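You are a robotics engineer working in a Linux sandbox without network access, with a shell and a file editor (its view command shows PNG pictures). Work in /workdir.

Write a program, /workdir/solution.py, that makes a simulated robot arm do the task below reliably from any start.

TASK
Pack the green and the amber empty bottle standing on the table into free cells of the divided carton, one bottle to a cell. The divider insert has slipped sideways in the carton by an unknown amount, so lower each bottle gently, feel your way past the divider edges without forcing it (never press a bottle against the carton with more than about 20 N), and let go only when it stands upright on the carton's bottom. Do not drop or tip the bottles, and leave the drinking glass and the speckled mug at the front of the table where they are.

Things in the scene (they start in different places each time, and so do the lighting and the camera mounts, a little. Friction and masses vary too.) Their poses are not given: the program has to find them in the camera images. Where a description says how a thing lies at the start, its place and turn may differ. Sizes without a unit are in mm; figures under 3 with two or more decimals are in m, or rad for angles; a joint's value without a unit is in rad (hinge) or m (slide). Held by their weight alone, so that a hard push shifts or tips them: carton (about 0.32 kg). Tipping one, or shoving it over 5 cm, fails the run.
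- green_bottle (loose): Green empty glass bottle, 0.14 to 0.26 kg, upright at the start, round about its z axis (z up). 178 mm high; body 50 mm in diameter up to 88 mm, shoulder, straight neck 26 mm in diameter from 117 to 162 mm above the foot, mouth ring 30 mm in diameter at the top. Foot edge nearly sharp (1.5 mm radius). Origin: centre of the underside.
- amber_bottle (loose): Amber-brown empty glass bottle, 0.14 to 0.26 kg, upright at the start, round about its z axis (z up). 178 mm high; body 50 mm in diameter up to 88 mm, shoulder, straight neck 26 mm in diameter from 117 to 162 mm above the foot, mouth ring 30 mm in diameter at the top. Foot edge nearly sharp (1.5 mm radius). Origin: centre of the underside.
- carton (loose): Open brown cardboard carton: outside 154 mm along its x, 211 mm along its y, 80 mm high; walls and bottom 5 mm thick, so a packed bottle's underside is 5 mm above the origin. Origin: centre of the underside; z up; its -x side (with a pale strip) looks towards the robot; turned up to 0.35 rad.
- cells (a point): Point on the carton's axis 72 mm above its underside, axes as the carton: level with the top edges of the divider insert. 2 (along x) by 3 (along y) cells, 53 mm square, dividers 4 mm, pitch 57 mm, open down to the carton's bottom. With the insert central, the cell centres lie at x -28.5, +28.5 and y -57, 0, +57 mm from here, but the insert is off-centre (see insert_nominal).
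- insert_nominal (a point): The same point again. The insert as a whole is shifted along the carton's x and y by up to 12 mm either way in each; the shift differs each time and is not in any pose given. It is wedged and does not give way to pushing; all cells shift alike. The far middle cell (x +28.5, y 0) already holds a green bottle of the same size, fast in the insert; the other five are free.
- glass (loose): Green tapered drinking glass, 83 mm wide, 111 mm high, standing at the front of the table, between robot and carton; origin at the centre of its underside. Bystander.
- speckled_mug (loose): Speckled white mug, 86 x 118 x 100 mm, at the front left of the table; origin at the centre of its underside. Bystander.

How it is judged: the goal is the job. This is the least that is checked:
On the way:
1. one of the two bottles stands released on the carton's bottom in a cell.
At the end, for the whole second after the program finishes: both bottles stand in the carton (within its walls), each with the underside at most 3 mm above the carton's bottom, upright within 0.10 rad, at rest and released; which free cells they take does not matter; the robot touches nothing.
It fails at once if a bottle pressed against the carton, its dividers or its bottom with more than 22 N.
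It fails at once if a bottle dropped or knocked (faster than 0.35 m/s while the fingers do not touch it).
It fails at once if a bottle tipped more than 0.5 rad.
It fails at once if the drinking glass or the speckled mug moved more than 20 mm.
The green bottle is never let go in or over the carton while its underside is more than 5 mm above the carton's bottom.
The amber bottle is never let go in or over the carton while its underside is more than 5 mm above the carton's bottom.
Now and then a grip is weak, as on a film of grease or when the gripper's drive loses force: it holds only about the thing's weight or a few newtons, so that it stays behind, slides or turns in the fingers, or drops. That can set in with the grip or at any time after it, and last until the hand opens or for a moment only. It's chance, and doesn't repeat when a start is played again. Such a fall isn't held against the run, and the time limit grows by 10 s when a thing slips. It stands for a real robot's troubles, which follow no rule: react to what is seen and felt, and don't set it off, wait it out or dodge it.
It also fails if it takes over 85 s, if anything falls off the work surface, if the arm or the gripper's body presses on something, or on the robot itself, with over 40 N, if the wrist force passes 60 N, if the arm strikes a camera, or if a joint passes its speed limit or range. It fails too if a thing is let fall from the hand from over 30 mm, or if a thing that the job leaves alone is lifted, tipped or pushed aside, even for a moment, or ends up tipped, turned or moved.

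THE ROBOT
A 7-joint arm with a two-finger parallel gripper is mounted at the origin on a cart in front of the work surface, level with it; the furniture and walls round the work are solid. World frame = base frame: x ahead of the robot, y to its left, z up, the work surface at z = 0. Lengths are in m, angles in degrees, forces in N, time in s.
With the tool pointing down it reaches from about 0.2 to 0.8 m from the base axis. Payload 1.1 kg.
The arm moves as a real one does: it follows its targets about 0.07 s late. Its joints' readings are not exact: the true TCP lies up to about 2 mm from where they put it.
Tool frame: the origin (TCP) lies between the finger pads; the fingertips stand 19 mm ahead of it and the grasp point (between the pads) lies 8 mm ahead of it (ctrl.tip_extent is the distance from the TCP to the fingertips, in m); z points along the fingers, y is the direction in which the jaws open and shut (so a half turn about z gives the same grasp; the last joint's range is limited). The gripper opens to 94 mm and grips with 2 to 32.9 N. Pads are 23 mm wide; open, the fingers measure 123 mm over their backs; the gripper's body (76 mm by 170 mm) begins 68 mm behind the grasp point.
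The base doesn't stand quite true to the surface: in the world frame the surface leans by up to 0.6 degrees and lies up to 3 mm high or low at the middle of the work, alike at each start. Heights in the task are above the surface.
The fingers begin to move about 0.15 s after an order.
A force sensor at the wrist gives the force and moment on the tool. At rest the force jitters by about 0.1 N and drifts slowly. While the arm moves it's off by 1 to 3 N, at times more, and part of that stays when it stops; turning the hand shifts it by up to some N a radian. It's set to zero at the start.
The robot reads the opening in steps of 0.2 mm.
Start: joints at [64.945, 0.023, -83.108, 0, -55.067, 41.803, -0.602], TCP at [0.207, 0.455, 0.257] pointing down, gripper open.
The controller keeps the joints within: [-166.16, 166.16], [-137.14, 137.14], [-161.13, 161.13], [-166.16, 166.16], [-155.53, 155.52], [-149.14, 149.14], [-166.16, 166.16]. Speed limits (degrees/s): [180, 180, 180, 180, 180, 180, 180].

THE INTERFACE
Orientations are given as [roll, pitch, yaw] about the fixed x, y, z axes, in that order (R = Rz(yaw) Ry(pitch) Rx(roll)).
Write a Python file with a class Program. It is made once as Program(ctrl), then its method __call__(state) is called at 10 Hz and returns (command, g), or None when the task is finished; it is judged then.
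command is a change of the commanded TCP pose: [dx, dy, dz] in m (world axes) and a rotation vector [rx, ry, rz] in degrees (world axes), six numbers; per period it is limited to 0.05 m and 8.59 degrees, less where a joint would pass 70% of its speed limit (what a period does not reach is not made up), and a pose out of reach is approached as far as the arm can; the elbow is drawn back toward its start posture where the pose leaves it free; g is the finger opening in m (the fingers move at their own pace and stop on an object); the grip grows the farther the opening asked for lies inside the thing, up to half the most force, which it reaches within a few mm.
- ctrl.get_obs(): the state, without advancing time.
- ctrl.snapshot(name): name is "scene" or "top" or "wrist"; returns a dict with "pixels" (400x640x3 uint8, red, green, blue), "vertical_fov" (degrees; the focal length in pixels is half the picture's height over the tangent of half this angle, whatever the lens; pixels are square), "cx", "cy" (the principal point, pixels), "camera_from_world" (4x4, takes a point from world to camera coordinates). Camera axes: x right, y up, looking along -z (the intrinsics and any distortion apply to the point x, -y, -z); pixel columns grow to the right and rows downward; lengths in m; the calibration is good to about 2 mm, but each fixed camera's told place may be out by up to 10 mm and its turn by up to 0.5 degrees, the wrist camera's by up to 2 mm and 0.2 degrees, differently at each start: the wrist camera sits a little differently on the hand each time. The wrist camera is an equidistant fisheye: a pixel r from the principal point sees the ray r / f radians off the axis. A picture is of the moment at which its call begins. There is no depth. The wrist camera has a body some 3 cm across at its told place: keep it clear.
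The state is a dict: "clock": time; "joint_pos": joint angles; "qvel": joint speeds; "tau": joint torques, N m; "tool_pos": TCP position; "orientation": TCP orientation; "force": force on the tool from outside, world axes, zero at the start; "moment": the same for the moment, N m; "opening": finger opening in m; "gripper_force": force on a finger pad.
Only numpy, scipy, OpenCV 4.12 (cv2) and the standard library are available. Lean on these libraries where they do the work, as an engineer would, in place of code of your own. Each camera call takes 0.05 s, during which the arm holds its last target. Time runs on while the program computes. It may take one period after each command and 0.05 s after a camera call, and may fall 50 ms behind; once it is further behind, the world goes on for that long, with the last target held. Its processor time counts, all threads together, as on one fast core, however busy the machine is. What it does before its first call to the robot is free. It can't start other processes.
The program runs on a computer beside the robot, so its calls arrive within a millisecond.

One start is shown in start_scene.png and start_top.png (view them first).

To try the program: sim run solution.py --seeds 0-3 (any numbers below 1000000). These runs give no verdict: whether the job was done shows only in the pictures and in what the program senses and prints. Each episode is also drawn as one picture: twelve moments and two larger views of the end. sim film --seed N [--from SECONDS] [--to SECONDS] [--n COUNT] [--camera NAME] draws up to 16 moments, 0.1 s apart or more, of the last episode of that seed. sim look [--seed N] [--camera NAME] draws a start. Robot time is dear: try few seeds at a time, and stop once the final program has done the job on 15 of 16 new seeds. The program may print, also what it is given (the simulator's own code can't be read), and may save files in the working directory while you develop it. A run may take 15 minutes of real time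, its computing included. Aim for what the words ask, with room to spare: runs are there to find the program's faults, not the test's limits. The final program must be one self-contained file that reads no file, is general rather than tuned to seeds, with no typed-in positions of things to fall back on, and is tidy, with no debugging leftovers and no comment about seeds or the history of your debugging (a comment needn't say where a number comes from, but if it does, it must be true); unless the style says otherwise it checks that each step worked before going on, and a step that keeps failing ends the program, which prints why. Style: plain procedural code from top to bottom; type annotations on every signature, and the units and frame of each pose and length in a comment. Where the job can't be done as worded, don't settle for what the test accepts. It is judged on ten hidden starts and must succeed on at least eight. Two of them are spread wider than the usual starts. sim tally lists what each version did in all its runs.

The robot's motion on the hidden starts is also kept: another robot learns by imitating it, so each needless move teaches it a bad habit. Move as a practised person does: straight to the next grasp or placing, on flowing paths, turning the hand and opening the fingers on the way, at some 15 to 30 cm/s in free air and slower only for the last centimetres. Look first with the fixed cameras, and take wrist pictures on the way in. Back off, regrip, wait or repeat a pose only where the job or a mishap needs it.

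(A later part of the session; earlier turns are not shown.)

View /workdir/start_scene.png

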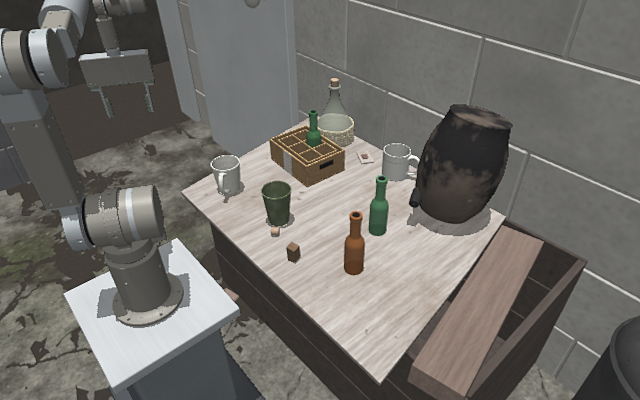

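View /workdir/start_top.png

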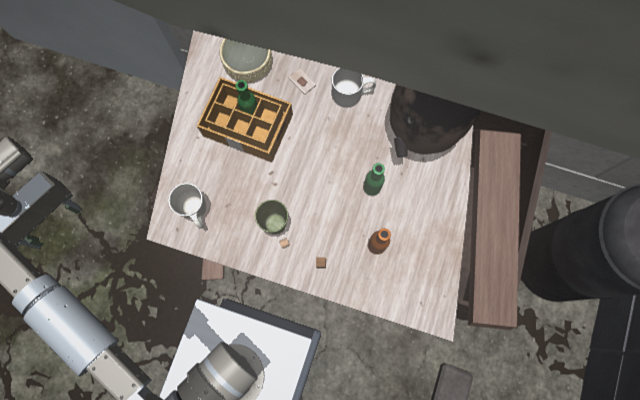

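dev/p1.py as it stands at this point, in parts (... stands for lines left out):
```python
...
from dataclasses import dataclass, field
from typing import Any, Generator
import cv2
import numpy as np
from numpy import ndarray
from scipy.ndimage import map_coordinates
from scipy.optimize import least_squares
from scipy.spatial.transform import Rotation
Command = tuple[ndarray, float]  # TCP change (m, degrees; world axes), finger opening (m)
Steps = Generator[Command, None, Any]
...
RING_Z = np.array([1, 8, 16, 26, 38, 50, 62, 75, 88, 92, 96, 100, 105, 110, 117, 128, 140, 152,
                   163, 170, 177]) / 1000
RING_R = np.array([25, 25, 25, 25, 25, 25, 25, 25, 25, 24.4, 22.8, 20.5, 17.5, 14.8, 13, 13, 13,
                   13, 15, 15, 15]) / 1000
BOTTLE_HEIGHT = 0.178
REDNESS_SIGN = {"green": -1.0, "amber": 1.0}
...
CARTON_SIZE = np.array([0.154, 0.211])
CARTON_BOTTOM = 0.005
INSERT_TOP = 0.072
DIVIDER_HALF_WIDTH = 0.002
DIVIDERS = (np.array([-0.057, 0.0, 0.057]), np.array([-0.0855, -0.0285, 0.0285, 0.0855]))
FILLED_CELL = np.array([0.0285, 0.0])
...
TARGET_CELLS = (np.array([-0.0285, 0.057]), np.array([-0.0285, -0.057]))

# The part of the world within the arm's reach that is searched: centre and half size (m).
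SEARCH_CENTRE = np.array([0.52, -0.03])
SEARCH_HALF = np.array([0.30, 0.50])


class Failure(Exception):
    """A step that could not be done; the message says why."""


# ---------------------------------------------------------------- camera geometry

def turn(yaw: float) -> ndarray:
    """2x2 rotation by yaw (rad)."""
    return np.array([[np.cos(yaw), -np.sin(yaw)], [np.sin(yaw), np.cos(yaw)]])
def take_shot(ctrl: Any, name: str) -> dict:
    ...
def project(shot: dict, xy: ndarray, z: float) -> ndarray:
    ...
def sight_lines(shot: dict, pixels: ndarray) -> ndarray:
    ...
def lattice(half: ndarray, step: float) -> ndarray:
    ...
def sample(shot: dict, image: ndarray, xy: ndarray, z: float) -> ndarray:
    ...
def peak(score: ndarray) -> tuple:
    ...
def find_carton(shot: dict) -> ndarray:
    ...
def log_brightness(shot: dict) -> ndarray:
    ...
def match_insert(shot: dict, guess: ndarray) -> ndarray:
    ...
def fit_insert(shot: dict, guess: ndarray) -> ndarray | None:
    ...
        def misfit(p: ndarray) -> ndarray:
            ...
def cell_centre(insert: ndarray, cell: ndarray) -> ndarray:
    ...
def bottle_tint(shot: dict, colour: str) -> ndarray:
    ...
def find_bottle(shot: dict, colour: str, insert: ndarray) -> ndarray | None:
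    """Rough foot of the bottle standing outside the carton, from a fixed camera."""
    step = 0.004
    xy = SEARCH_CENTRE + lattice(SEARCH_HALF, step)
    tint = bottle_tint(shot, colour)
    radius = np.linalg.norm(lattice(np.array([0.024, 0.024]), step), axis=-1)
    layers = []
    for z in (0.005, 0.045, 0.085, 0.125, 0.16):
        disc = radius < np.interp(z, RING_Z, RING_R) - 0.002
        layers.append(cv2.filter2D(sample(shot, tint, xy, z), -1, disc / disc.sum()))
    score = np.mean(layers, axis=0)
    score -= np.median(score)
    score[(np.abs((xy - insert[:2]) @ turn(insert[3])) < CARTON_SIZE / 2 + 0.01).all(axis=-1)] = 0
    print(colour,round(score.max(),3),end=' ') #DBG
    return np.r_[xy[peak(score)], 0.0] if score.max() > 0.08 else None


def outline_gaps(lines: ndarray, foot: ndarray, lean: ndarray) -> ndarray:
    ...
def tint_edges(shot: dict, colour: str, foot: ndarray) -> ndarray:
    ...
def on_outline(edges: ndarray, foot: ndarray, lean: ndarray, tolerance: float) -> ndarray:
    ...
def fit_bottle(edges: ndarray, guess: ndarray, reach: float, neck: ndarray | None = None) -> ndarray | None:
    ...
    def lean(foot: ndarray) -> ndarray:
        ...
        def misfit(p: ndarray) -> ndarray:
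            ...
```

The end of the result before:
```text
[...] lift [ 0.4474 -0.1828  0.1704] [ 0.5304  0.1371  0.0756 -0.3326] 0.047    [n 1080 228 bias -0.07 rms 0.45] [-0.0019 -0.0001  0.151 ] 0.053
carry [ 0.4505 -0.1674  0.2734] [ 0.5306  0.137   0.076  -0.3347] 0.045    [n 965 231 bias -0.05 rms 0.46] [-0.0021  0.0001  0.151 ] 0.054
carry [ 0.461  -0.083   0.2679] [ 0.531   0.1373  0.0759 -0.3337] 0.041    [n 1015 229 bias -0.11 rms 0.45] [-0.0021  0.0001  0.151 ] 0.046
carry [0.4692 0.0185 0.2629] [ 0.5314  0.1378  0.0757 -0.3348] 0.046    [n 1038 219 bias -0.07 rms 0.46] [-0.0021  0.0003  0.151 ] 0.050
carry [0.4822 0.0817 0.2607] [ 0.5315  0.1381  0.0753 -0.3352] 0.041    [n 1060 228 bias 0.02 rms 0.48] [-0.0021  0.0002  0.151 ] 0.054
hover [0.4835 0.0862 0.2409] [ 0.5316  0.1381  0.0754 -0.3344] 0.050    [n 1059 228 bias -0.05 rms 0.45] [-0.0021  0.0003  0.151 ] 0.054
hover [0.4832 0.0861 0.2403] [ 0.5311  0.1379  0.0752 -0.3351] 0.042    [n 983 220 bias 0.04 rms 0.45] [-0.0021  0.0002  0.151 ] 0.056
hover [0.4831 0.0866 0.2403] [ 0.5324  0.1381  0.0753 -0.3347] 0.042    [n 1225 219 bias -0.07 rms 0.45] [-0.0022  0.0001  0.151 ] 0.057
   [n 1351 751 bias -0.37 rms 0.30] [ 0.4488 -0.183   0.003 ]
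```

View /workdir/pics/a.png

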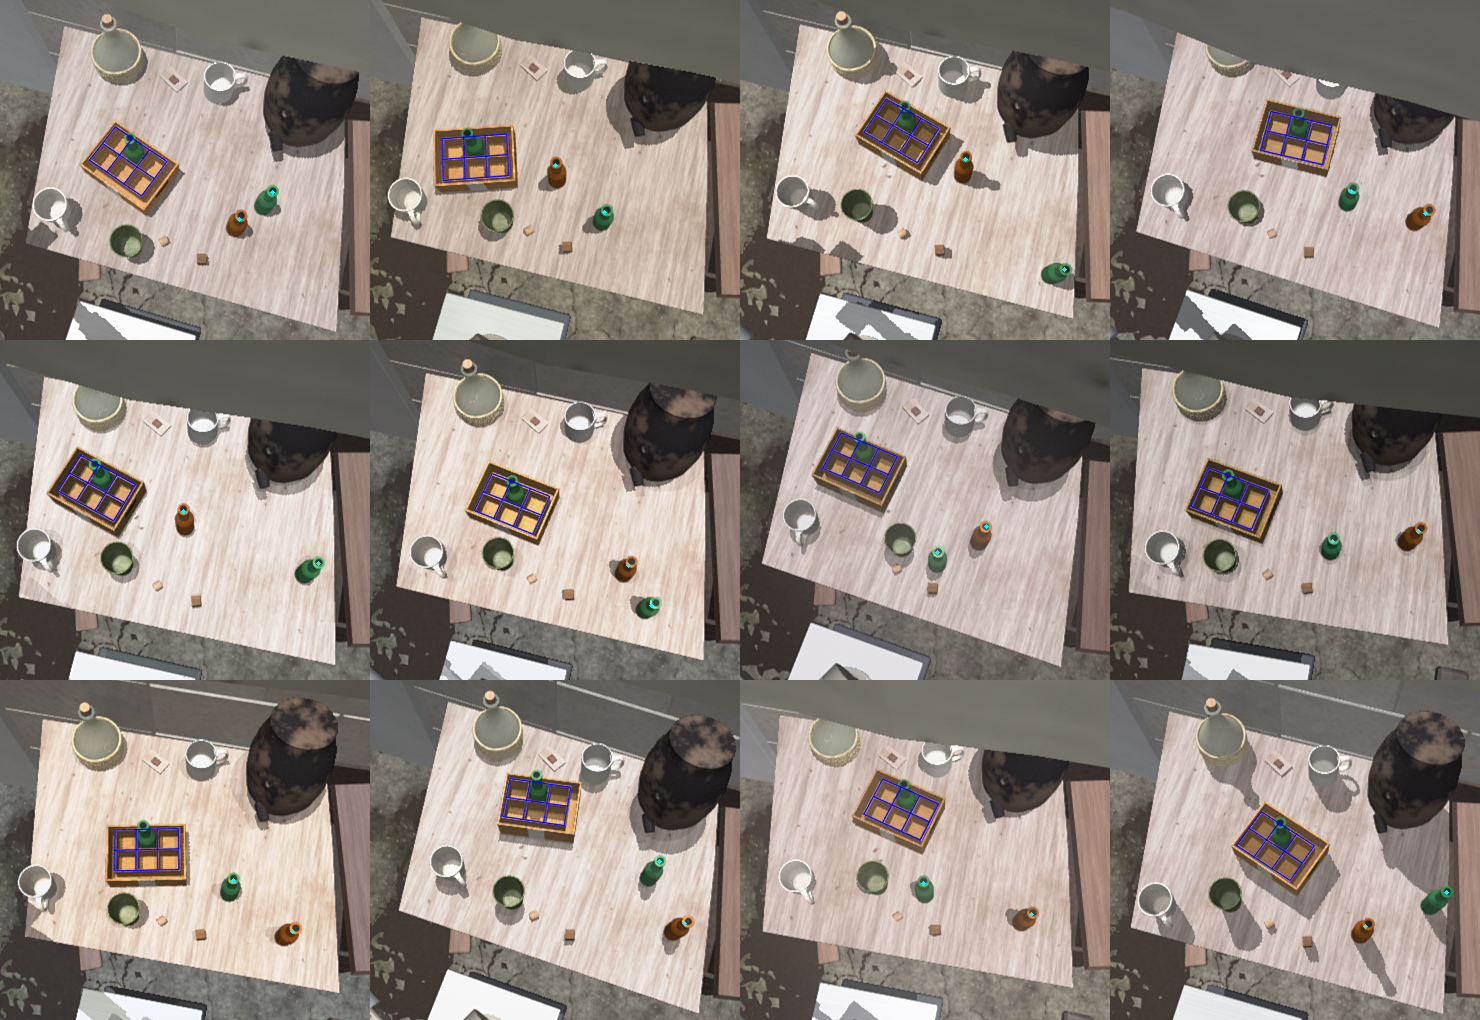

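```bash
cd /workdir; python3 - <<'E'
s=open('dev/p1.py').read()
s=s.replace("""    score = np.mean(layers, axis=0)
    score -= np.median(score)
""","""    score = cv2.morphologyEx(np.mean(layers, axis=0), cv2.MORPH_TOPHAT, np.ones((21, 21)))
""").replace("score.max() > 0.08","score.max() > 0.06")
s=s.replace('''

class Failure''','''
# Hand.
HAND_YAW = np.radians(145)  # tool pointing down, the wrist camera leading towards the bottles
GRIP_HEIGHT = 0.147  # TCP above the foot: tips on the neck, mouth ring in the pads' grooves
PASS_HEIGHT = 0.055  # empty hand's TCP above the bottle mouths
OPEN, SHUT = 0.052, 0.012  # finger openings asked for
# The grooves taper, so a mouth ring that slides down them spreads the fingers.
SLIDE_OPENING = np.array([0.0259, 0.0283, 0.0293])
SLIDE_HEIGHT = np.array([GRIP_HEIGHT, 0.162, 0.177])  # TCP above the foot at those openings

# Motion.
PERIOD = 0.1
FREE_SPEED, LOWER_SPEED, CREEP_SPEED = 0.28, 0.06, 0.008  # m/s
RAMP = 0.5  # s to reach free speed
CARRY_HEIGHT = 0.135  # foot above the table: clears the carton, the glass and the mug
HOVER_HEIGHT = 0.020  # foot above the insert at the end of the carry: clears the carton's rim
TOUCH_FORCE = 2.2  # N
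ATTEMPTS = 4


class Failure''')
open('dev/p1.py','w').write(s)
E
cat > dev/p2.py <<'E'


# ---------------------------------------------------------------- moving the arm

@dataclass
class Robot:
    """The latest state, the commanded hand, and the commands still to be sent."""
    ctrl: Any
    state: dict
    position: ndarray  # commanded TCP
    rotation: Rotation  # commanded tool orientation
    opening: float  # commanded finger opening
    plan: ndarray = field(default_factory=lambda: np.zeros((0, 6)))  # per period: shift, rotation vector


def measured_rotation(robot: Robot) -> Rotation:
    """The tool's orientation as the joints give it."""
    return Rotation.from_euler("xyz", robot.state["orientation"], degrees=True)


def to_go(robot: Robot) -> ndarray:
    """The shift of the TCP that is still planned."""
    return robot.plan[:, :3].sum(axis=0)


def pace(length: float) -> ndarray:
    """Shares of a move of this length (m) for each period: speed up, cruise, slow down."""
    cruise = length / FREE_SPEED
    count = max(2, int(np.ceil((cruise + RAMP if cruise > RAMP else 2 * np.sqrt(cruise * RAMP)) / PERIOD)))
    time = (np.arange(count) + 0.5) * PERIOD
    speed = np.minimum(np.minimum(time, time[::-1]), RAMP)
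    return speed / speed.sum()


def blend(robot: Robot, changes: ndarray, delay: int = 0) -> None:
    """Lay per-period changes (n, 6) over the plan, starting delay periods from now."""
    delay = max(delay, 0)
    robot.plan = np.pad(robot.plan, ((0, max(0, delay + len(changes) - len(robot.plan))), (0, 0)))
    robot.plan[delay:delay + len(changes)] += changes


def shift(robot: Robot, offset: ndarray, delay: int = 0) -> None:
    """Blend a straight move by offset (x, y, z) into the plan."""
    blend(robot, np.outer(pace(np.linalg.norm(offset)), np.r_[offset, 0, 0, 0]), delay)


def aim_at(robot: Robot, position: ndarray) -> None:
    """Blend in the correction that makes the plan end with the TCP at position."""
    shift(robot, position - robot.position - to_go(robot))


def step(robot: Robot) -> Steps:
    """Send the next planned command, or hold still if there is none."""
    change = robot.plan[0] if len(robot.plan) else np.zeros(6)
    robot.plan = robot.plan[1:]
    robot.position = robot.position + change[:3]
    robot.rotation = Rotation.from_rotvec(change[3:]) * robot.rotation
    yield np.r_[change[:3], np.degrees(change[3:])], robot.opening


def finish(robot: Robot) -> Steps:
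    """Send all that is planned."""
    while len(robot.plan):
        yield from step(robot)


def up(height: float) -> ndarray:
    """A vertical offset (m)."""
    return np.array([0.0, 0.0, height])


# ---------------------------------------------------------------- picking a bottle

@dataclass
class Grip:
    """The bottle in the hand."""
    colour: str
    foot: ndarray  # tool frame
    doubt: float = 0.0  # m by which its height may be off since it slid


class Dropped(Exception):
    """The bottle is no longer between the fingers."""


def choose_yaw(foot: ndarray, others: list[ndarray]) -> float:
    """The hand yaw nearest the usual one at which the open fingers miss the other bottles (xy)."""
    def room(yaw: float) -> float:
        gaps = [np.maximum(np.abs((xy - foot[:2]) @ turn(yaw)) - [0.012, OPEN / 2 + 0.025], 0) for xy in others]
        return min([0.035] + [float(np.linalg.norm(gap)) for gap in gaps])

    return max(HAND_YAW + np.radians([0, 15, -15, 30, -30, 45]), key=room)


def reach(robot: Robot, colour: str, guess: ndarray, yaw: float) -> Steps:
    """Bring the open fingers round the bottle's neck, looking on the way; returns its foot."""
    robot.opening = OPEN
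    rise = guess[2] + BOTTLE_HEIGHT + PASS_HEIGHT - robot.position[2]
    across = np.r_[guess[:2] - robot.position[:2], 0]
    facing = Rotation.from_euler("xyz", [np.pi, 0, yaw]) * robot.rotation.inv()
    shift(robot, up(rise))
    blend(robot, np.outer(pace(np.linalg.norm(across)), np.r_[across, facing.as_rotvec()]),
          len(robot.plan) - 2 if rise > 0.02 else 0)
    shift(robot, up(GRIP_HEIGHT - BOTTLE_HEIGHT - PASS_HEIGHT), len(robot.plan) - 3)

    foot, views = None, []
    for distance in (0.16, 0.08, 0.02):
        while np.linalg.norm(to_go(robot)[:2]) > distance:
            yield from step(robot)
        near = guess if foot is None else foot
        views.append(tint_edges(take_shot(robot.ctrl, "wrist"), colour, near))
        fitted = fit_bottle(np.concatenate(views, axis=1), near, 0.028 if foot is None else 0.008)
        print('bottle',colour,fitted) #DBG
        if fitted is not None:
            foot = fitted
            aim_at(robot, foot + up(GRIP_HEIGHT))
        yield from step(robot)
    if foot is None:
        robot.plan = robot.plan[:0]
        return None
    yield from finish(robot)
    return foot


def close_fingers(robot: Robot, colour: str, foot: ndarray) -> Steps:
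    """Grip the neck; returns the grip, or None if the fingers do not hold it firmly."""
    robot.opening = SHUT
    for _ in range(9):
        before = robot.state["opening"]
        yield from step(robot)
        opening = robot.state["opening"]
        if 0.023 < opening < 0.028 and abs(opening - before) < 0.0005 and robot.state["gripper_force"] > 10:
            return Grip(colour, up(robot.state["tool_pos"][2] - foot[2]))
    return None


def open_fingers(robot: Robot) -> Steps:
    """Let go, and wait until the fingers are clear of the mouth ring."""
    robot.opening = OPEN
    for _ in range(15):
        yield from step(robot)
        if robot.state["opening"] > 0.036:
            return
    raise Failure("the fingers do not open")


# ---------------------------------------------------------------- carrying it

def held_foot(robot: Robot, grip: Grip) -> ndarray:
    """Where the held bottle's foot is now."""
    return robot.state["tool_pos"] + measured_rotation(robot).apply(grip.foot)


def feel_grip(robot: Robot, grip: Grip) -> float:
    """Follow the bottle's sliding by the finger opening; returns how far (m) it newly slid."""
    opening = robot.state["opening"]
    if opening < 0.022:
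        raise Dropped
    slide = np.interp(opening, SLIDE_OPENING, SLIDE_HEIGHT) - grip.foot[2]
    if slide < 0.002:
        return 0.0
    grip.foot = grip.foot + up(slide)
    grip.doubt = 0.005
    print('slid',robot.state['clock'],opening,grip.foot) #DBG
    return slide


def route(start: ndarray, end: ndarray, bottles: list[ndarray]) -> ndarray | None:
    """The shortest arc (n, 2) from start to end (xy) that keeps a held bottle off the others (xy)."""
    s = np.linspace(0, 1, 60)[:, None]
    bends = (start + end) / 2 + lattice(np.array([0.24, 0.24]), 0.02).reshape(-1, 1, 2)
    arcs = (1 - s) ** 2 * start + 2 * s * (1 - s) * bends + s ** 2 * end
    clear = arcs[..., 0].max(axis=1) < max(start[0], end[0]) + 0.01  # never towards the back of the table
    for xy in bottles:
        wanted = min(0.062, np.linalg.norm(start - xy) - 0.002, np.linalg.norm(end - xy) - 0.002)
        clear &= np.linalg.norm(arcs - xy, axis=-1).min(axis=1) > wanted
    lengths = np.linalg.norm(np.diff(arcs, axis=1), axis=-1).sum(axis=1)
    return arcs[clear][lengths[clear].argmin()] if clear.any() else None


def plan_carry(robot: Robot, grip: Grip, goal: ndarray, bottles: list[ndarray]) -> None:
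    """Plan one flowing move that takes the held foot up, round the other bottles and down to goal."""
    foot = robot.position - up(grip.foot[2])
    arc, height = route(foot[:2], goal[:2], bottles), CARRY_HEIGHT
    if arc is None:
        arc, height = np.linspace(foot[:2], goal[:2], 2), BOTTLE_HEIGHT + 0.03
    along = np.r_[0, np.linalg.norm(np.diff(arc, axis=0), axis=1).cumsum()]
    stations = np.r_[0, pace(along[-1]).cumsum()] * along[-1]
    points = np.stack([np.interp(stations, along, coordinate) for coordinate in arc.T], axis=1)
    shift(robot, up(height - foot[2]))
    blend(robot, np.pad(np.diff(points, axis=0), ((0, 0), (0, 4))), len(robot.plan) - 4)
    shift(robot, up(goal[2] - height), len(robot.plan) - 4)


def sight_held_foot(robot: Robot, grip: Grip, shot: dict) -> bool:
    """Measure the held foot in a wrist shot of this moment; returns whether it was seen."""
    guess, tcp = held_foot(robot, grip), robot.state["tool_pos"]
    foot = fit_bottle(tint_edges(shot, grip.colour, guess), guess, 0.016 if grip.doubt else 0.008, tcp)
    if foot is not None:
        grip.foot = measured_rotation(robot).inv().apply(foot - tcp)
    return foot is not None


def carry(robot: Robot, grip: Grip, insert: ndarray, cell: ndarray, bottles: list[ndarray]) -> Steps:
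    """Carry the bottle to just above its cell, looking on the way; returns the measured insert."""
    def hover(insert: ndarray) -> ndarray:
        return np.r_[cell_centre(insert, cell), insert[2] + HOVER_HEIGHT]

    plan_carry(robot, grip, hover(insert), bottles)
    looks = [0.19, 0.03, 0.002]  # m from the cell
    seen = False
    while looks:
        slide = feel_grip(robot, grip)
        if slide:
            shift(robot, up(slide))
        if np.linalg.norm(to_go(robot)[:2]) < looks[0] and held_foot(robot, grip)[2] > INSERT_TOP:
            looks.pop(0)
            shot = take_shot(robot.ctrl, "wrist")
            fitted = fit_insert(shot, insert if seen else match_insert(shot, insert))
            if fitted is not None:
                insert, seen = fitted, True
            ok=sight_held_foot(robot, grip, shot)
            print('insert',fitted,'foot',ok,grip.foot) #DBG
            aim_at(robot, hover(insert) - robot.rotation.apply(grip.foot))
        yield from step(robot)
    return insert


# ---------------------------------------------------------------- lowering it into the cell

def lower_until_touch(robot: Robot, grip: Grip, centre: ndarray, levels: list[float]) -> Steps:
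    """Lower the foot along the vertical through centre (xy), creeping past the given heights.

    Stops on a touch and returns the change of [force, moment] that it made; None if the foot
    gets well below the last level without one.
    """
    speed = -to_go(robot)[2] / max(len(robot.plan), 1) / PERIOD
    robot.plan = robot.plan[:0]
    loads = []
    while True:
        feel_grip(robot, grip)
        loads.append(np.r_[robot.state["force"], robot.state["moment"]])
        touch = loads[-1] - np.median(loads[-12:], axis=0)
        if touch[2] > TOUCH_FORCE:
            return touch
        height = robot.position[2] - grip.foot[2]
        if height < levels[-1] - 0.012:
            return None
        level = next((z for z in levels if height > z - 0.006 - grip.doubt), levels[-1])
        free = height - level - 0.003 - grip.doubt
        speed = np.clip(0.5 * free / PERIOD, CREEP_SPEED, min(LOWER_SPEED, max(speed, 0) + 0.025))
        drift = centre - held_foot(robot, grip)[:2]
        blend(robot, np.r_[0.25 * drift, -speed * PERIOD, 0, 0, 0][None])
        yield from step(robot)


def lower_into_cell(robot: Robot, grip: Grip, insert: ndarray, cell: ndarray) -> Steps:
    """Feel the bottle past the dividers until it stands on the carton's bottom."""
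    centre = cell_centre(insert, cell) + DBG_OFF
    bottom = insert[2] - INSERT_TOP + CARTON_BOTTOM
    for _ in range(10):
        touch = yield from lower_until_touch(robot, grip, centre, [insert[2], bottom])
        foot = held_foot(robot, grip)
        print('touch',robot.state['clock'],touch,'foot-centre',(foot[:2]-centre)*1000,'above bottom',(foot[2]-bottom)*1000) #DBG
        if touch is None:
            raise Failure(f"the {grip.colour} bottle met no bottom in its cell")
        if foot[2] < bottom + 0.01 + grip.doubt:
            shift(robot, up(0.0005))
            return
        # The moment about the foot tells on which side its rim has caught.
        moment = touch[3:] - np.cross(foot - robot.state["tool_pos"], touch[:3])
        caught = np.array([-moment[1], moment[0]]) / touch[2]
        print('caught',caught) #DBG
        centre = centre - 0.002 * caught / np.linalg.norm(caught)
        shift(robot, up(0.005))
        shift(robot, np.r_[centre - foot[:2], 0], 2)
        yield from finish(robot)
        yield from step(robot)
    raise Failure(f"the {grip.colour} bottle keeps catching on the dividers")


# ---------------------------------------------------------------- the job

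DBG_OFF=np.zeros(2) #DBG
def pack_bottles(robot: Robot) -> Steps:
    """The whole job."""
    shot = take_shot(robot.ctrl, "top")
    insert = match_insert(shot, find_carton(shot))
    feet = {colour: find_bottle(shot, colour, insert) for colour in REDNESS_SIGN}
    print(insert,feet) #DBG
    order = sorted(feet, key=lambda colour: np.linalg.norm(feet[colour][:2] - insert[:2]))
    filled = [FILLED_CELL]
    for colour, cell in zip(order, TARGET_CELLS):
        guess = feet.pop(colour)
        loose = [foot[:2] for foot in feet.values()]
        foot = yield from reach(robot, colour, guess, choose_yaw(guess, loose))
        for other in feet.values():
            other += foot - guess
            insert[:3] += foot - guess
        grip = yield from close_fingers(robot, colour, foot)
        if grip is None: raise Failure("nogrip")
        insert = yield from carry(robot, grip, insert, cell, loose + [cell_centre(insert, c) for c in filled])
        yield from lower_into_cell(robot, grip, insert, cell)
        yield from open_fingers(robot)
        filled.append(cell)
    shift(robot, up(BOTTLE_HEIGHT + PASS_HEIGHT - GRIP_HEIGHT))
    yield from finish(robot)


class Program:
    """Sends one command of the job per call."""

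    def __init__(self, ctrl: Any) -> None:
        state = ctrl.get_obs()
        rotation = Rotation.from_euler("xyz", state["orientation"], degrees=True)
        self.robot = Robot(ctrl, state, np.array(state["tool_pos"]), rotation, OPEN)
        self.job = pack_bottles(self.robot)

    def __call__(self, state: dict) -> Command | None:
        self.robot.state = state
        try:
            return next(self.job, None)
        except (Failure,Dropped) as failure:
            print(f"Stopped: {failure!r}")
            return None
E
cat > dev/wrap.py <<'E'

import pickle,os,time
np.set_printoptions(precision=4,suppress=True,linewidth=200)
_P=Program
class _C:
    def __init__(s,c,f): s.c=c; s.f=f; s.tip_extent=c.tip_extent
    def get_obs(s): return s.c.get_obs()
    def snapshot(s,n):
        p=s.c.snapshot(n); pickle.dump(('pic',n,p),s.f); s.f.flush(); return p
class Program(_P):
    def __init__(s,c):
        name='/workdir/logs/%d_%d.pkl'%(time.time_ns()//1000%10**11,os.getpid()); print(name)
        s.f=open(name,'wb'); _P.__init__(s,_C(c,s.f))
    def __call__(s,st):
        pickle.dump(('st',st,s.robot.position.copy(),s.robot.opening),s.f); s.f.flush()
        return _P.__call__(s,st)
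E
cat > dev/show.py <<'E'
import sys,pickle,numpy as np
np.set_printoptions(precision=4,suppress=True,linewidth=200)
def load(f):
    o=[];f=open(f,'rb')
    while True:
        try:o.append(pickle.load(f))
        except Exception:return o
if __name__=='__main__':
  t0,t1=map(float,sys.argv[2:4]);t=0
  for r in load(sys.argv[1]):
    if r[0]=='pic':
        if t0<=t<=t1:print('  pic',r[1])
        continue
    _,st,p,g=r;t=st['clock']
    if t0<=t<=t1:print("%.2f"%t,(p*1000).round(1),((st['tool_pos']-p)*1000).round(1),st['force'].round(1),st['moment'].round(2),g,round(st['opening']*1000,1),round(st['gripper_force'],1))
E
mkdir -p logs; cat dev/p1.py dev/p2.py dev/wrap.py > dev/run.py; sim run dev/run.py --seeds 0-3
```

```text
seed 0: ran (23.47 s, 0.12 s of it while the program computed)
  peaks (forces smoothed over 0.04 s; joint_speed as a share of its limit): {'wrist_N': 3.63, 'joint_speed': 0.25}
  printed:
    /workdir/logs/17722643966_1347.pkl
    green 0.293 amber 0.174 [ 0.5384  0.1362  0.072  -0.335 ] {'green': array([ 0.524, -0.242,  0.   ]), 'amber': array([ 0.444, -0.182,  0.   ])}
       [n 464 331 bias -0.18 rms 0.30] bottle amber [ 0.4487 -0.1838  0.0022]
       [n 889 617 bias -0.38 rms 0.28] bottle amber [ 0.4487 -0.1829  0.0036]
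       [n 1307 804 bias -0.36 rms 0.28] bottle amber [ 0.4487 -0.183   0.0033]
       [n 1099 209 bias -0.45 rms 0.32] insert [ 0.5315  0.1379  0.0756 -0.3343] foot True [ 0.0004 -0.0001  0.148 ]
       [n 983 205 bias -0.41 rms 0.30] insert [ 0.532   0.1384  0.0752 -0.3343] foot True [ 0.0004 -0.0001  0.148 ]
       [n 1098 211 bias -0.42 rms 0.35] insert [ 0.5319  0.1385  0.0745 -0.3365] foot True [ 0.0003 -0.0001  0.148 ]
    touch 10.6667 [-0.2464 -0.5685  4.0496 -0.1448  0.1797 -0.0005] foot-centre [ 0.7643 -1.151 ] above bottom 1.973576494820749
       [n 438 323 bias -0.31 rms 0.29] bottle green [ 0.5282 -0.2403  0.0028]
       [n 981 619 bias -0.37 rms 0.26] bottle green [ 0.5282 -0.2401  0.0031]
       [n 1391 797 bias -0.37 rms 0.31] bottle green [ 0.528  -0.2403  0.0027]
       [n 1102 206 bias -0.53 rms 0.31] insert [ 0.5312  0.1374  0.0757 -0.3339] foot True [0.0004 0.0001 0.1476]
       [n 1275 216 bias -0.48 rms 0.38] insert [ 0.5316  0.138   0.0755 -0.3345] foot True [0.0005 0.0001 0.1476]
       [n 1249 222 bias -0.45 rms 0.36] insert [ 0.5317  0.1382  0.0754 -0.3352] foot True [0.0005 0.0002 0.1476]
    touch 21.0667 [-0.5465  0.0274  3.6745  0.0507  0.0905 -0.004 ] foot-centre [ 0.3972 -1.5059] above bottom 0.6621605967547829
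seed 1: ran (22.47 s, 0.12 s of it while the program computed)
  peaks (forces smoothed over 0.04 s; joint_speed as a share of its limit): {'wrist_N': 3.79, 'joint_speed': 0.21}
  printed:
    /workdir/logs/17722652735_1351.pkl
    green 0.31 amber 0.178 [0.4987 0.1833 0.072  0.32  ] {'green': array([ 0.416, -0.178,  0.   ]), 'amber': array([ 0.5  , -0.038,  0.   ])}
       [n 526 343 bias -0.21 rms 0.35] bottle amber [ 0.5162 -0.0454  0.0032]
       [n 977 625 bias -0.27 rms 0.35] bottle amber [ 0.5164 -0.0454  0.003 ]
       [n 1388 813 bias -0.28 rms 0.34] bottle amber [ 0.5164 -0.0455  0.0029]
       [n 923 195 bias 0.25 rms 0.44] insert [0.5063 0.1736 0.0746 0.318 ] foot True [0.0008 0.0013 0.1477]
       [n 911 187 bias 0.30 rms 0.47] insert [0.5068 0.1739 0.0749 0.3171] foot True [0.0008 0.0011 0.1477]
       [n 887 176 bias 0.36 rms 0.43] insert [0.5069 0.1741 0.075  0.3173] foot True [0.0008 0.0011 0.1477]
    touch 9.8667 [-0.5607 -0.6907  3.4874 -0.1336  0.1054  0.0051] foot-centre [-0.1961  0.7144] above bottom 0.7857269532507184
       [n 486 325 bias -0.13 rms 0.33] bottle green [ 0.4337 -0.1913  0.0025]
       [n 1092 632 bias -0.31 rms 0.33] bottle green [ 0.4337 -0.1911  0.0028]
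       [n 1424 801 bias -0.37 rms 0.34] bottle green [ 0.4336 -0.1912  0.0028]
       [n 821 194 bias 0.21 rms 0.47] insert [0.506  0.1731 0.075  0.3166] foot True [0.0014 0.0008 0.1479]
       [n 951 192 bias 0.20 rms 0.47] insert [0.5065 0.1735 0.0751 0.3179] foot True [0.0013 0.0009 0.1479]
       [n 1171 192 bias 0.24 rms 0.47] insert [0.5066 0.1737 0.0749 0.3178] foot True [0.0013 0.0007 0.1479]
    touch 20.0667 [-0.9646 -0.6133  3.6363 -0.1426  0.14    0.0099] foot-centre [-0.0554  1.1809] above bottom 0.8662509402952607
seed 2: ran (23.85 s, 0.1 s of it while the program computed)
  peaks (forces smoothed over 0.04 s; joint_speed as a share of its limit): {'wrist_N': 4.72, 'joint_speed': 0.21}
  printed:
    /workdir/logs/17722653758_1355.pkl
    green 0.276 amber 0.19 [ 0.6348  0.0656  0.072  -0.28  ] {'green': array([ 0.36 , -0.418,  0.   ]), 'amber': array([ 0.564, -0.126,  0.   ])}
       [n 408 333 bias -0.10 rms 0.27] bottle amber [ 0.5636 -0.1314 -0.0011]
       [n 800 592 bias -0.60 rms 0.37] bottle amber [ 0.5633 -0.129   0.0021]
       [n 1198 733 bias -0.70 rms 0.41] bottle amber [ 0.5633 -0.128   0.0036]
       [n 1005 215 bias -0.32 rms 0.34] insert [ 0.6246  0.0638  0.0736 -0.2857] foot True [0.0009 0.0004 0.1477]
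       [n 1218 212 bias -0.21 rms 0.34] insert [ 0.6247  0.0638  0.074  -0.285 ] foot True [0.0009 0.0003 0.1477]
       [n 1109 211 bias -0.26 rms 0.32] insert [ 0.6247  0.0635  0.0738 -0.2847] foot True [0.0008 0.0003 0.1477]
    touch 10.05 [-0.7567 -0.3238  4.1865 -0.1057  0.1668 -0.0143] foot-centre [0.0349 1.5948] above bottom 2.663679438212015
       [n 932 336 bias 0.10 rms 0.43] bottle green [ 0.3518 -0.425  -0.0027]
       [n 1737 590 bias -0.43 rms 0.48] bottle green [ 0.3533 -0.4235 -0.0002]
       [n 2095 721 bias -0.73 rms 0.50] bottle green [ 0.3544 -0.4225  0.0017]
       [n 1085 216 bias -0.36 rms 0.33] insert [ 0.6247  0.0632  0.0733 -0.2838] foot True [0.0008 0.0005 0.1476]
       [n 1248 214 bias -0.28 rms 0.36] insert [ 0.6248  0.0636  0.0733 -0.2848] foot True [0.0007 0.0005 0.1476]
       [n 1410 216 bias -0.21 rms 0.33] insert [ 0.6246  0.0632  0.0731 -0.284 ] foot True [0.0008 0.0005 0.1476]
    touch 21.45 [-0.7956  0.3971  4.9358  0.1874  0.1567  0.013 ] foot-centre [ 0.4529 -1.3932] above bottom 1.9964613186622309
seed 3: ran (23.04 s, 0.09 s of it while the program computed)
  peaks (forces smoothed over 0.04 s; joint_speed as a share of its limit): {'wrist_N': 3.58, 'joint_speed': 0.23}
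  printed:
    /workdir/logs/17722644029_1354.pkl
    green 0.27 amber 0.168 [ 0.6203 -0.0031  0.072   0.055 ] {'green': array([ 0.496, -0.186,  0.   ]), 'amber': array([ 0.5 , -0.37,  0.  ])}
       [n 608 337 bias -0.14 rms 0.30] bottle green [ 0.507  -0.1797  0.0021]
       [n 1113 610 bias -0.40 rms 0.28] bottle green [ 0.5069 -0.1787  0.0037]
       [n 1609 781 bias -0.37 rms 0.28] bottle green [ 0.5068 -0.1789  0.0032]
       [n 1264 212 bias -0.20 rms 0.38] insert [0.6205 0.0045 0.0752 0.0596] foot True [ 0.0005 -0.0002  0.1477]
       [n 1370 211 bias -0.16 rms 0.38] insert [0.6208 0.005  0.0749 0.0597] foot True [ 0.0004 -0.0001  0.1477]
       [n 1310 213 bias -0.23 rms 0.36] insert [0.6208 0.0052 0.0749 0.0605] foot True [ 0.0002 -0.0001  0.1477]
    touch 10.3417 [-0.7452 -0.5757  3.1051 -0.0978  0.1662  0.0004] foot-centre [ 0.4486 -1.4817] above bottom 1.1042713335659462
       [n 516 324 bias -0.13 rms 0.30] bottle amber [ 0.5112 -0.3693  0.0016]
       [n 1169 638 bias -0.41 rms 0.32] bottle amber [ 0.5116 -0.3685  0.0029]
       [n 1507 780 bias -0.44 rms 0.32] bottle amber [ 0.5115 -0.3686  0.0028]
       [n 1001 203 bias -0.14 rms 0.36] insert [0.6202 0.0043 0.0752 0.0604] foot True [0.0009 0.0004 0.1476]
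       [n 1160 206 bias -0.15 rms 0.38] insert [0.6206 0.0047 0.075  0.0602] foot True [0.0009 0.0005 0.1476]
       [n 1452 206 bias -0.18 rms 0.34] insert [0.6206 0.0049 0.0748 0.0601] foot True [0.0009 0.0004 0.1476]
    touch 20.6417 [-0.7942  0.2861  3.4309  0.05    0.2061 -0.0105] foot-centre [ 0.235  -1.5228] above bottom 1.2011193632439814
seed 0 drawn, picture: /workdir/pics/film_19_0.png
seed 1 drawn, picture: /workdir/pics/film_19_1.png
seed 2 drawn, picture: /workdir/pics/film_19_2.png
seed 3 drawn, picture: /workdir/pics/film_19_3.png
4 run
```

View /workdir/pics/film_19_2.png

```bash
cd /workdir; python3 dev/show.py logs/17722643966_1347.pkl 3 14
```

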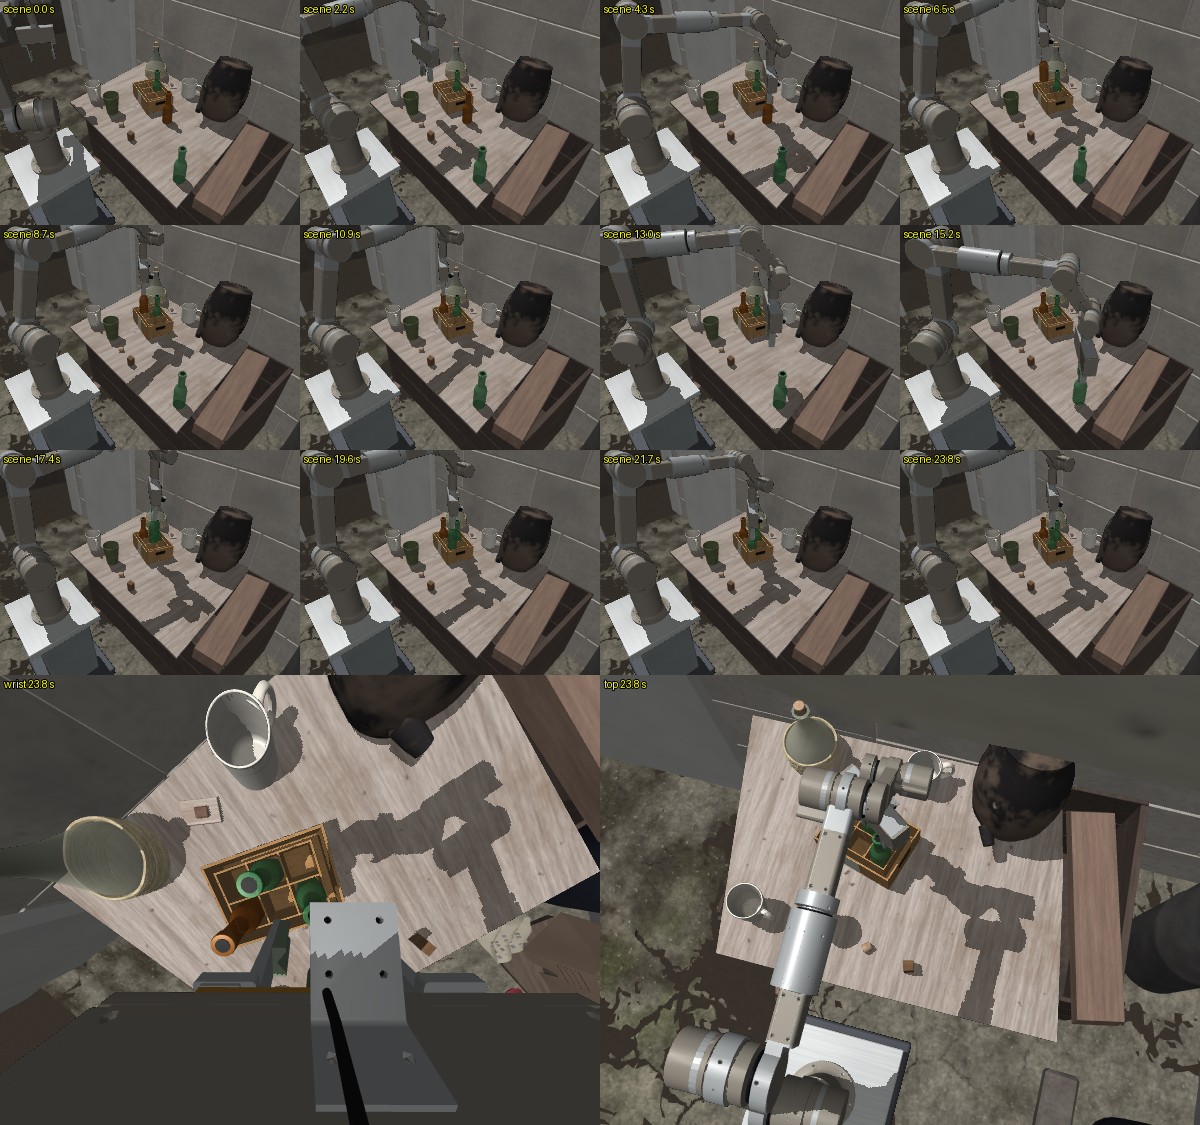

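```text
3.07 [ 444.9 -172.7  233.9] [-3.8 10.6  3.5] [ 1.2 -1.   0.3] [-0.06 -0.05  0.03] 0.052 52.1 0.0
  pic wrist
3.22 [ 447.7 -180.4  225.7] [-2.6  6.1  6.6] [ 0.4 -2.2  0.9] [-0.02 -0.02  0.02] 0.052 52.1 0.0
3.32 [ 448.7 -183.   212.2] [ 1.   2.  13.2] [ 2.  -3.4  0.5] [-0.06 -0.05  0.01] 0.052 52.1 0.0
3.42 [ 448.7 -183.   193.3] [ 3.2 -0.7 17.5] [-0.5 -2.2  1.3] [-0.06 -0.05  0.02] 0.052 52.1 0.0
3.52 [ 448.7 -183.   174.5] [ 1.7 -0.1 15.5] [ 1.4 -0.8 -1.2] [-0.03 -0.    0.02] 0.052 52.1 0.0
3.62 [ 448.7 -183.   161.1] [ 0.9  0.2 10.8] [ 0.2 -2.1 -1.9] [-0.05 -0.01  0.01] 0.052 52.1 0.0
3.72 [ 448.7 -183.   153. ] [0.3 0.4 6.2] [ 0.4 -1.8 -0.7] [-0.04 -0.02  0.02] 0.052 52.1 0.0
3.82 [ 448.7 -183.   150.3] [0.1 0.5 2.5] [ 1.4 -1.7 -0.5] [-0.04 -0.02  0.02] 0.052 52.1 0.0
3.92 [ 448.7 -183.   150.3] [0.3 0.4 1. ] [ 0.7 -1.6 -0.4] [-0.04 -0.01  0.01] 0.012 52.1 0.0
4.02 [ 448.7 -183.   150.3] [0.5 0.4 1. ] [ 0.5 -1.5 -0. ] [-0.04 -0.01  0.02] 0.012 47.5 0.0
4.12 [ 448.7 -183.   150.3] [0.5 0.4 1. ] [ 0.7 -1.7 -0. ] [-0.03 -0.01  0.02] 0.012 29.9 0.0
4.22 [ 448.7 -183.   150.3] [0.5 0.4 1. ] [ 0.7 -1.5 -0.6] [-0.03 -0.02  0.02] 0.012 25.5 16.4
4.32 [ 448.7 -183.   150.3] [0.5 0.4 1. ] [ 0.7 -1.4 -0.8] [-0.04 -0.03  0.02] 0.012 25.5 16.4
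4.42 [ 448.7 -183.   153. ] [ 0.5  0.4 -1.6] [ 0.7 -1.4 -0.8] [-0.04 -0.02  0.01] 0.012 25.5 16.4
4.52 [ 448.7 -183.   161. ] [-0.8  0.9 -9.5] [ 0.8 -1.7 -3.3] [-0.08 -0.03  0.01] 0.012 25.5 16.4
4.62 [ 448.7 -183.   174.2] [ -3.    1.8 -16.1] [ 0.1 -1.7 -3.5] [-0.01  0.06  0.  ] 0.012 25.5 16.5
4.72 [ 448.7 -183.   192.8] [ -1.6   1.3 -16.8] [ 0.4 -2.4 -2.5] [-0.04 -0.03  0.02] 0.012 25.5 16.4
4.82 [ 448.7 -183.   216.7] [ -0.2   0.7 -17.2] [ 1.1 -2.  -3.1] [-0.05 -0.04  0.02] 0.012 25.5 16.4
4.92 [ 448.7 -183.   240.5] [  0.3   0.4 -16.2] [ 1.5 -1.7 -1.8] [-0.05 -0.03  0.02] 0.012 25.5 16.4
5.02 [ 449.  -180.4  259.1] [  0.4  -2.3 -12. ] [ 1.8 -2.5 -2.1] [-0.04 -0.05  0.02] 0.012 25.5 16.4
5.12 [ 450.  -172.6  272.4] [-1.  -8.8 -8.2] [-0.5 -2.5 -2.4] [-0.16 -0.    0.01] 0.012 25.5 16.4
5.22 [ 451.8 -159.6  280.3] [ -1.9 -12.4  -4.7] [ 1.9 -3.3 -1.6] [-0.11 -0.02  0.02] 0.012 25.5 16.4
5.32 [ 454.2 -141.4  283. ] [ -2.  -14.7  -1.1] [ 1.4 -2.1 -3.8] [-0.07 -0.02  0.01] 0.012 25.5 16.4
5.42 [ 457.5 -118.1  283. ] [ -1.3 -18.1   2.9] [ 0.1 -1.2 -3.7] [-0.1  -0.    0.01] 0.012 25.5 16.4
5.52 [461.3 -92.1 283. ] [ -0.6 -19.9   5.5] [-0.3 -3.1 -0.2] [-0.08 -0.04  0.01] 0.012 25.5 16.4
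5.62 [465.2 -66.2 283. ] [ -0.9 -19.5   5.6] [-0.  -0.8 -1.9] [-0.04  0.01  0.02] 0.012 25.5 16.4
5.72 [469.4 -40.3 283. ] [ -1.2 -19.2   5.5] [ 1.7 -3.6 -0.9] [-0.05 -0.04  0.02] 0.012 25.5 16.4
5.82 [473.7 -14.4 283. ] [ -3.  -18.9   5.5] [ 0.8 -2.6 -1.4] [-0.04 -0.01  0.02] 0.012 25.5 16.4
5.92 [478.3  11.4 283. ] [ -5.3 -18.8   4.4] [ 1.2 -2.6 -1.4] [-0.06  0.    0.02] 0.012 25.5 16.4
6.02 [483.2  37.2 283. ] [ -5.9 -18.9   4.3] [ 0.6 -1.3 -1.5] [-0.03 -0.02  0.01] 0.012 25.5 16.4
  pic wrist
6.17 [486.3  63.4 283. ] [ -4.  -18.1   3.8] [-0.1 -3.6 -1.4] [-0.18  0.01  0.02] 0.012 25.5 16.4
6.27 [485.2  90.4 283.2] [ -0.8 -20.2   3.5] [-0.5 -2.6 -2.2] [-0.04 -0.09  0.02] 0.012 25.5 16.4
6.37 [489.4 116.4 283.3] [ -4.7 -19.4   3.8] [-0.5 -2.3 -2.5] [-0.03  0.06  0.02] 0.012 25.5 16.5
6.47 [496.6 141.6 283.3] [ -6.7 -18.7   4.4] [-0.7 -2.4 -2.2] [-0.03  0.03  0.01] 0.012 25.5 16.4
6.57 [504.2 163.9 283.3] [ -6.6 -16.7   4.2] [-0.8 -2.8 -2.6] [-0.   -0.02  0.02] 0.012 25.5 16.4
6.67 [511.4 180.8 281.1] [ -6.  -12.8   5.5] [ 2.4 -1.3 -2.2] [ 0.02 -0.04  0.02] 0.012 25.5 16.4
  pic wrist
6.82 [517.8 192.6 274.2] [-5.2 -8.3  7.7] [ 0.1 -2.7 -2.1] [-0.1   0.09  0.01] 0.012 25.5 16.5
6.92 [522.5 199.4 263. ] [-3.8 -5.3 10.7] [-0.5 -1.  -0.5] [ 0.01 -0.02  0.02] 0.012 25.5 16.4
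7.02 [524.2 201.5 252. ] [ 0.1 -0.8 11.1] [ 1.  -1.3 -1.8] [ 0.01 -0.08  0.03] 0.012 25.5 16.4
  pic wrist
7.17 [524.1 201.5 245. ] [1.2 0.7 7.6] [ 0.8 -0.7 -0.4] [-0.06  0.    0.02] 0.012 25.5 16.4
7.27 [523.7 201.4 240. ] [1.3 0.7 5.8] [ 0.5 -0.9 -2.5] [-0.04 -0.04  0.02] 0.012 25.5 16.4
7.37 [523.3 201.3 234. ] [0.7 0.5 5.4] [ 1.1 -1.5 -2. ] [-0.04 -0.02  0.01] 0.012 25.5 16.4
7.47 [523.3 201.3 229.8] [0.2 0.3 4. ] [ 0.6 -1.3 -2.6] [-0.05 -0.02  0.01] 0.012 25.5 16.4
7.57 [523.4 201.3 227.7] [0.  0.1 2.8] [ 1.  -1.2 -2.3] [-0.03 -0.02  0.03] 0.012 25.5 16.4
7.67 [523.5 201.4 226.6] [0.2 0.2 1.9] [ 0.9 -1.2 -2.7] [-0.03 -0.04  0.01] 0.012 25.5 16.4
7.77 [523.5 201.5 225.8] [0.3 0.2 1.6] [ 1.  -1.1 -2.4] [-0.01 -0.04  0.01] 0.012 25.5 16.4
7.87 [523.5 201.5 225. ] [0.4 0.2 1.5] [ 1.2 -1.3 -2.1] [-0.02 -0.04  0.02] 0.012 25.5 16.4
7.97 [523.5 201.5 224.2] [0.4 0.2 1.4] [ 1.  -1.4 -2.2] [-0.03 -0.02  0.02] 0.012 25.5 16.4
8.07 [523.5 201.5 223.4] [0.3 0.1 1.4] [ 0.9 -1.1 -2.2] [-0.04 -0.03  0.02] 0.012 25.5 16.4
8.17 [523.5 201.6 222.6] [0.3 0.1 1.3] [ 0.8 -1.4 -2.1] [-0.03 -0.03  0.02] 0.012 25.5 16.4
8.27 [523.6 201.6 221.8] [0.3 0.1 1.3] [ 0.9 -1.4 -2.1] [-0.04 -0.02  0.02] 0.012 25.5 16.4
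8.37 [523.6 201.6 221. ] [0.2 0.2 1.3] [ 0.6 -2.  -2.1] [-0.04 -0.03  0.02] 0.012 25.5 16.4
8.47 [523.6 201.6 220.2] [0.  0.7 1.3] [ 0.5 -1.6 -2. ] [-0.04 -0.01  0.01] 0.012 25.5 16.4
8.57 [523.7 201.5 219.4] [-0.   0.9  1.3] [ 1.  -1.5 -2.2] [-0.04 -0.02  0.02] 0.012 25.5 16.4
8.67 [523.7 201.3 218.6] [-0.1  1.   1.3] [ 0.7 -1.8 -2.3] [-0.03 -0.02  0.01] 0.012 25.5 16.4
8.77 [523.8 201.2 217.8] [-0.1  1.2  1.3] [ 1.2 -1.5 -2.3] [-0.04 -0.02  0.01] 0.012 25.5 16.4
8.87 [523.9 201.  217. ] [-0.2  1.3  1.3] [ 0.6 -1.4 -2.4] [-0.04 -0.01  0.01] 0.012 25.5 16.4
8.97 [523.9 200.9 216.2] [-0.3  1.5  1.3] [ 0.5 -1.9 -1.8] [-0.04 -0.02  0.02] 0.012 25.5 16.4
9.07 [524.  200.7 212.9] [-0.1  1.7  3.2] [ 0.2 -2.1 -1.8] [-0.04 -0.02  0.02] 0.012 25.5 16.4
9.17 [524.  200.6 207.1] [-0.   2.   4.8] [ 1.1 -1.6 -2.1] [-0.03 -0.03  0.03] 0.012 25.5 16.4
9.27 [523.9 200.4 201.1] [-0.4  2.   4.5] [ 1.3 -1.6 -1.9] [-0.04 -0.01  0.01] 0.012 25.5 16.4
9.37 [524.  200.2 195.1] [-0.7  2.   4.2] [ 1.  -1.3 -2.4] [-0.02 -0.03  0.01] 0.012 25.5 16.4
9.47 [524.2 200.1 189.1] [-0.7  2.2  4.2] [ 0.9 -2.2 -2. ] [-0.04 -0.03  0.03] 0.012 25.5 16.4
9.57 [524.3 200.  183.1] [-0.6  2.3  4.3] [ 1.  -1.6 -2.1] [-0.   -0.01  0.02] 0.012 25.5 16.4
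9.67 [524.4 199.9 177.1] [-0.3  1.5  4.4] [ 0.9 -2.4 -1.4] [-0.06 -0.01  0.02] 0.012 25.5 16.4
9.77 [524.3 200.  171.1] [0.  0.8 4.4] [ 0.6 -1.4 -2.1] [-0.06 -0.02  0.01] 0.012 25.5 16.4
9.87 [524.2 200.2 165.1] [0.2 0.3 4.4] [ 0.5 -1.6 -2.2] [-0.05 -0.03  0.01] 0.012 25.5 16.4
9.97 [524.1 200.5 161.8] [ 0.1 -0.   2.4] [-0.3 -1.6 -2.9] [-0.05 -0.01  0.03] 0.012 25.5 16.4
10.07 [524.1 200.9 160.2] [ 0.1 -0.4  1.3] [ 0.6 -1.3 -2.6] [-0.04 -0.01  0.02] 0.012 25.5 16.4
10.17 [524.  201.2 159.4] [ 0.5 -0.6  1.2] [ 0.7 -1.  -2.1] [-0.03 -0.03  0.02] 0.012 25.5 16.4
10.27 [523.9 201.5 158.6] [ 0.8 -0.8  1.5] [ 0.7 -1.5 -2.3] [-0.03 -0.03  0.01] 0.012 25.5 16.4
10.37 [523.7 201.8 157.8] [ 1.  -1.1  1.5] [ 0.8 -1.9 -2.2] [-0.04 -0.02  0.02] 0.012 25.5 16.4
10.47 [523.5 202.  157. ] [ 1.  -1.4  1.4] [ 1.1 -1.2 -2.2] [-0.03 -0.03  0.01] 0.012 25.5 16.4
10.57 [523.3 202.3 156.2] [ 1.  -1.8  1.4] [ 0.6 -1.7 -0.6] [-0.05  0.    0.02] 0.012 25.5 16.4
10.67 [523.2 202.6 155.4] [ 1.4 -2.   2.2] [ 0.4 -2.2  1.9] [-0.19  0.17  0.02] 0.012 25.5 16.5
10.77 [523.2 202.6 155.6] [ 1.5 -1.8  1.9] [-0.2 -2.3  1.6] [-0.2   0.14  0.  ] 0.052 25.5 16.5
10.87 [523.2 202.6 155.9] [ 1.4 -0.9  1.4] [ 0.4 -1.7  0.3] [-0.04 -0.01  0.02] 0.052 30.1 0.0
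10.97 [523.2 202.6 155.9] [ 0.8 -0.2  0.7] [ 0.9 -1.2 -0.2] [-0.03 -0.03  0.02] 0.052 46.5 0.0
11.07 [523.2 202.6 158.4] [ 0.6  0.2 -2. ] [ 0.9 -1.4 -0.4] [-0.04 -0.01  0.02] 0.052 51.3 0.0
11.17 [523.2 202.6 165.9] [-0.9 -0.1 -9.3] [-0.1 -1.2 -1.3] [-0.05 -0.02  0.01] 0.052 51.9 0.0
11.27 [523.2 202.6 178.5] [ -2.3  -0.6 -15.8] [-0.1 -1.7 -0.5] [-0.04 -0.    0.  ] 0.052 52.1 0.0
11.37 [523.2 202.6 196.1] [ -1.5  -0.3 -17.1] [ 0.3 -2.4 -0.7] [-0.06 -0.01  0.02] 0.052 52.1 0.0
11.47 [523.2 202.6 213.7] [  0.1   0.3 -13.1] [ 0.7 -2.2 -1.9] [-0.03 -0.03  0.02] 0.052 52.1 0.0
11.57 [523.2 202.6 226.3] [ 1.   0.7 -6.9] [ 0.3 -1.3  0.1] [-0.04 -0.04  0.01] 0.052 52.1 0.0
11.67 [523.2 199.9 233.8] [ 0.7  3.4 -2.9] [ 0.9 -2.2  0.7] [-0.04 -0.04  0.02] 0.052 52.1 0.0
11.77 [523.3 191.5 236.3] [-0.7 10.  -0.2] [ 0.3 -1.6 -0.3] [ 0.   -0.    0.02] 0.052 52.1 0.0
11.87 [523.5 177.6 236.3] [ 0.4 14.5  4.2] [-0.2 -1.3  0.2] [ 0.02 -0.05  0.02] 0.052 52.1 0.0
11.97 [523.8 158.1 236.3] [ 0.7 16.7  4.5] [ 1.3 -1.9 -1. ] [-0.02 -0.02  0.  ] 0.052 52.1 0.0
12.07 [524.1 133.  236.3] [ 0.4 19.3  3.7] [ 1.2 -1.3 -0.7] [-0.02 -0.03  0.01] 0.052 52.1 0.0
12.17 [524.4 105.2 236.3] [ 0.5 21.   3.7] [ 0.7 -1.8 -1.6] [-0.02 -0.01  0.01] 0.052 52.1 0.0
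12.27 [524.7  77.3 236.3] [ 0.6 20.7  3.9] [ 0.2 -0.4 -0.7] [-0.03 -0.01  0.01] 0.052 52.1 0.0
12.37 [525.1  49.5 236.3] [ 0.7 20.5  4. ] [ 0.7 -0.6 -1.5] [-0.04 -0.02  0.02] 0.052 52.1 0.0
12.47 [525.4  21.6 236.3] [ 0.8 20.4  4. ] [-0.3  0.4  0.5] [-0.04 -0.02  0.02] 0.052 52.1 0.0
12.57 [525.8  -6.3 236.3] [ 0.9 20.4  4. ] [0.6 1.2 0. ] [-0.04 -0.03  0.  ] 0.052 52.1 0.0
12.67 [526.1 -34.1 236.3] [ 0.6 20.3  4. ] [-0.4 -2.1 -0.7] [-0.04 -0.03  0.01] 0.052 52.1 0.0
12.77 [526.4 -62.  236.3] [-1.2 20.4  4. ] [-0.3 -1.4  0.5] [-0.02 -0.03  0.02] 0.052 52.1 0.0
12.87 [526.8 -89.8 236.3] [-3.2 20.8  3.5] [-0.2 -1.5 -0.3] [-0.04  0.01  0.01] 0.052 52.1 0.0
  pic wrist
13.02 [ 526.9 -116.3  236.1] [-2.9 18.4  3.4] [ 1.5 -2.2 -0.8] [ 0.04 -0.02  0.02] 0.052 52.1 0.0
13.12 [ 527.  -142.8  235.8] [-2.4 20.1  3.4] [-0.3 -0.4  0.5] [-0.03 -0.02  0.02] 0.052 52.1 0.0
13.22 [ 527.3 -170.6  235.8] [-2.5 20.9  3.2] [ 0.4 -1.8  0.7] [-0.03 -0.02  0.01] 0.052 52.1 0.0
  pic wrist
13.37 [ 527.6 -195.6  236. ] [-2.4 17.4  2.6] [ 1.  0. -1.] [ 0.05 -0.01  0.01] 0.052 52.1 0.0
13.47 [ 527.9 -215.1  236.1] [-1.7 14.9  2.7] [-0.3 -1.4  1. ] [-0.07 -0.02  0.01] 0.052 52.1 0.0
13.57 [ 528.  -229.   233.4] [-1.4 10.4  4.4] [ 0.3 -1.4 -0.3] [-0.07 -0.02  0.02] 0.052 52.1 0.0
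  pic wrist
13.72 [ 528.  -237.5  225.2] [-1.2  5.4  7.4] [ 0.4 -0.6 -0.4] [-0.02 -0.02  0.02] 0.052 52.1 0.0
13.82 [ 528.  -240.3  211.6] [ 1.8  0.9 14.3] [ 0.3 -2.9  0.4] [-0.08 -0.04  0.02] 0.052 52.1 0.0
13.92 [ 528.  -240.3  192.7] [ 2.4 -1.6 17.5] [-0.2 -3.1  0.1] [-0.07 -0.02  0.02] 0.052 52.1 0.0
```

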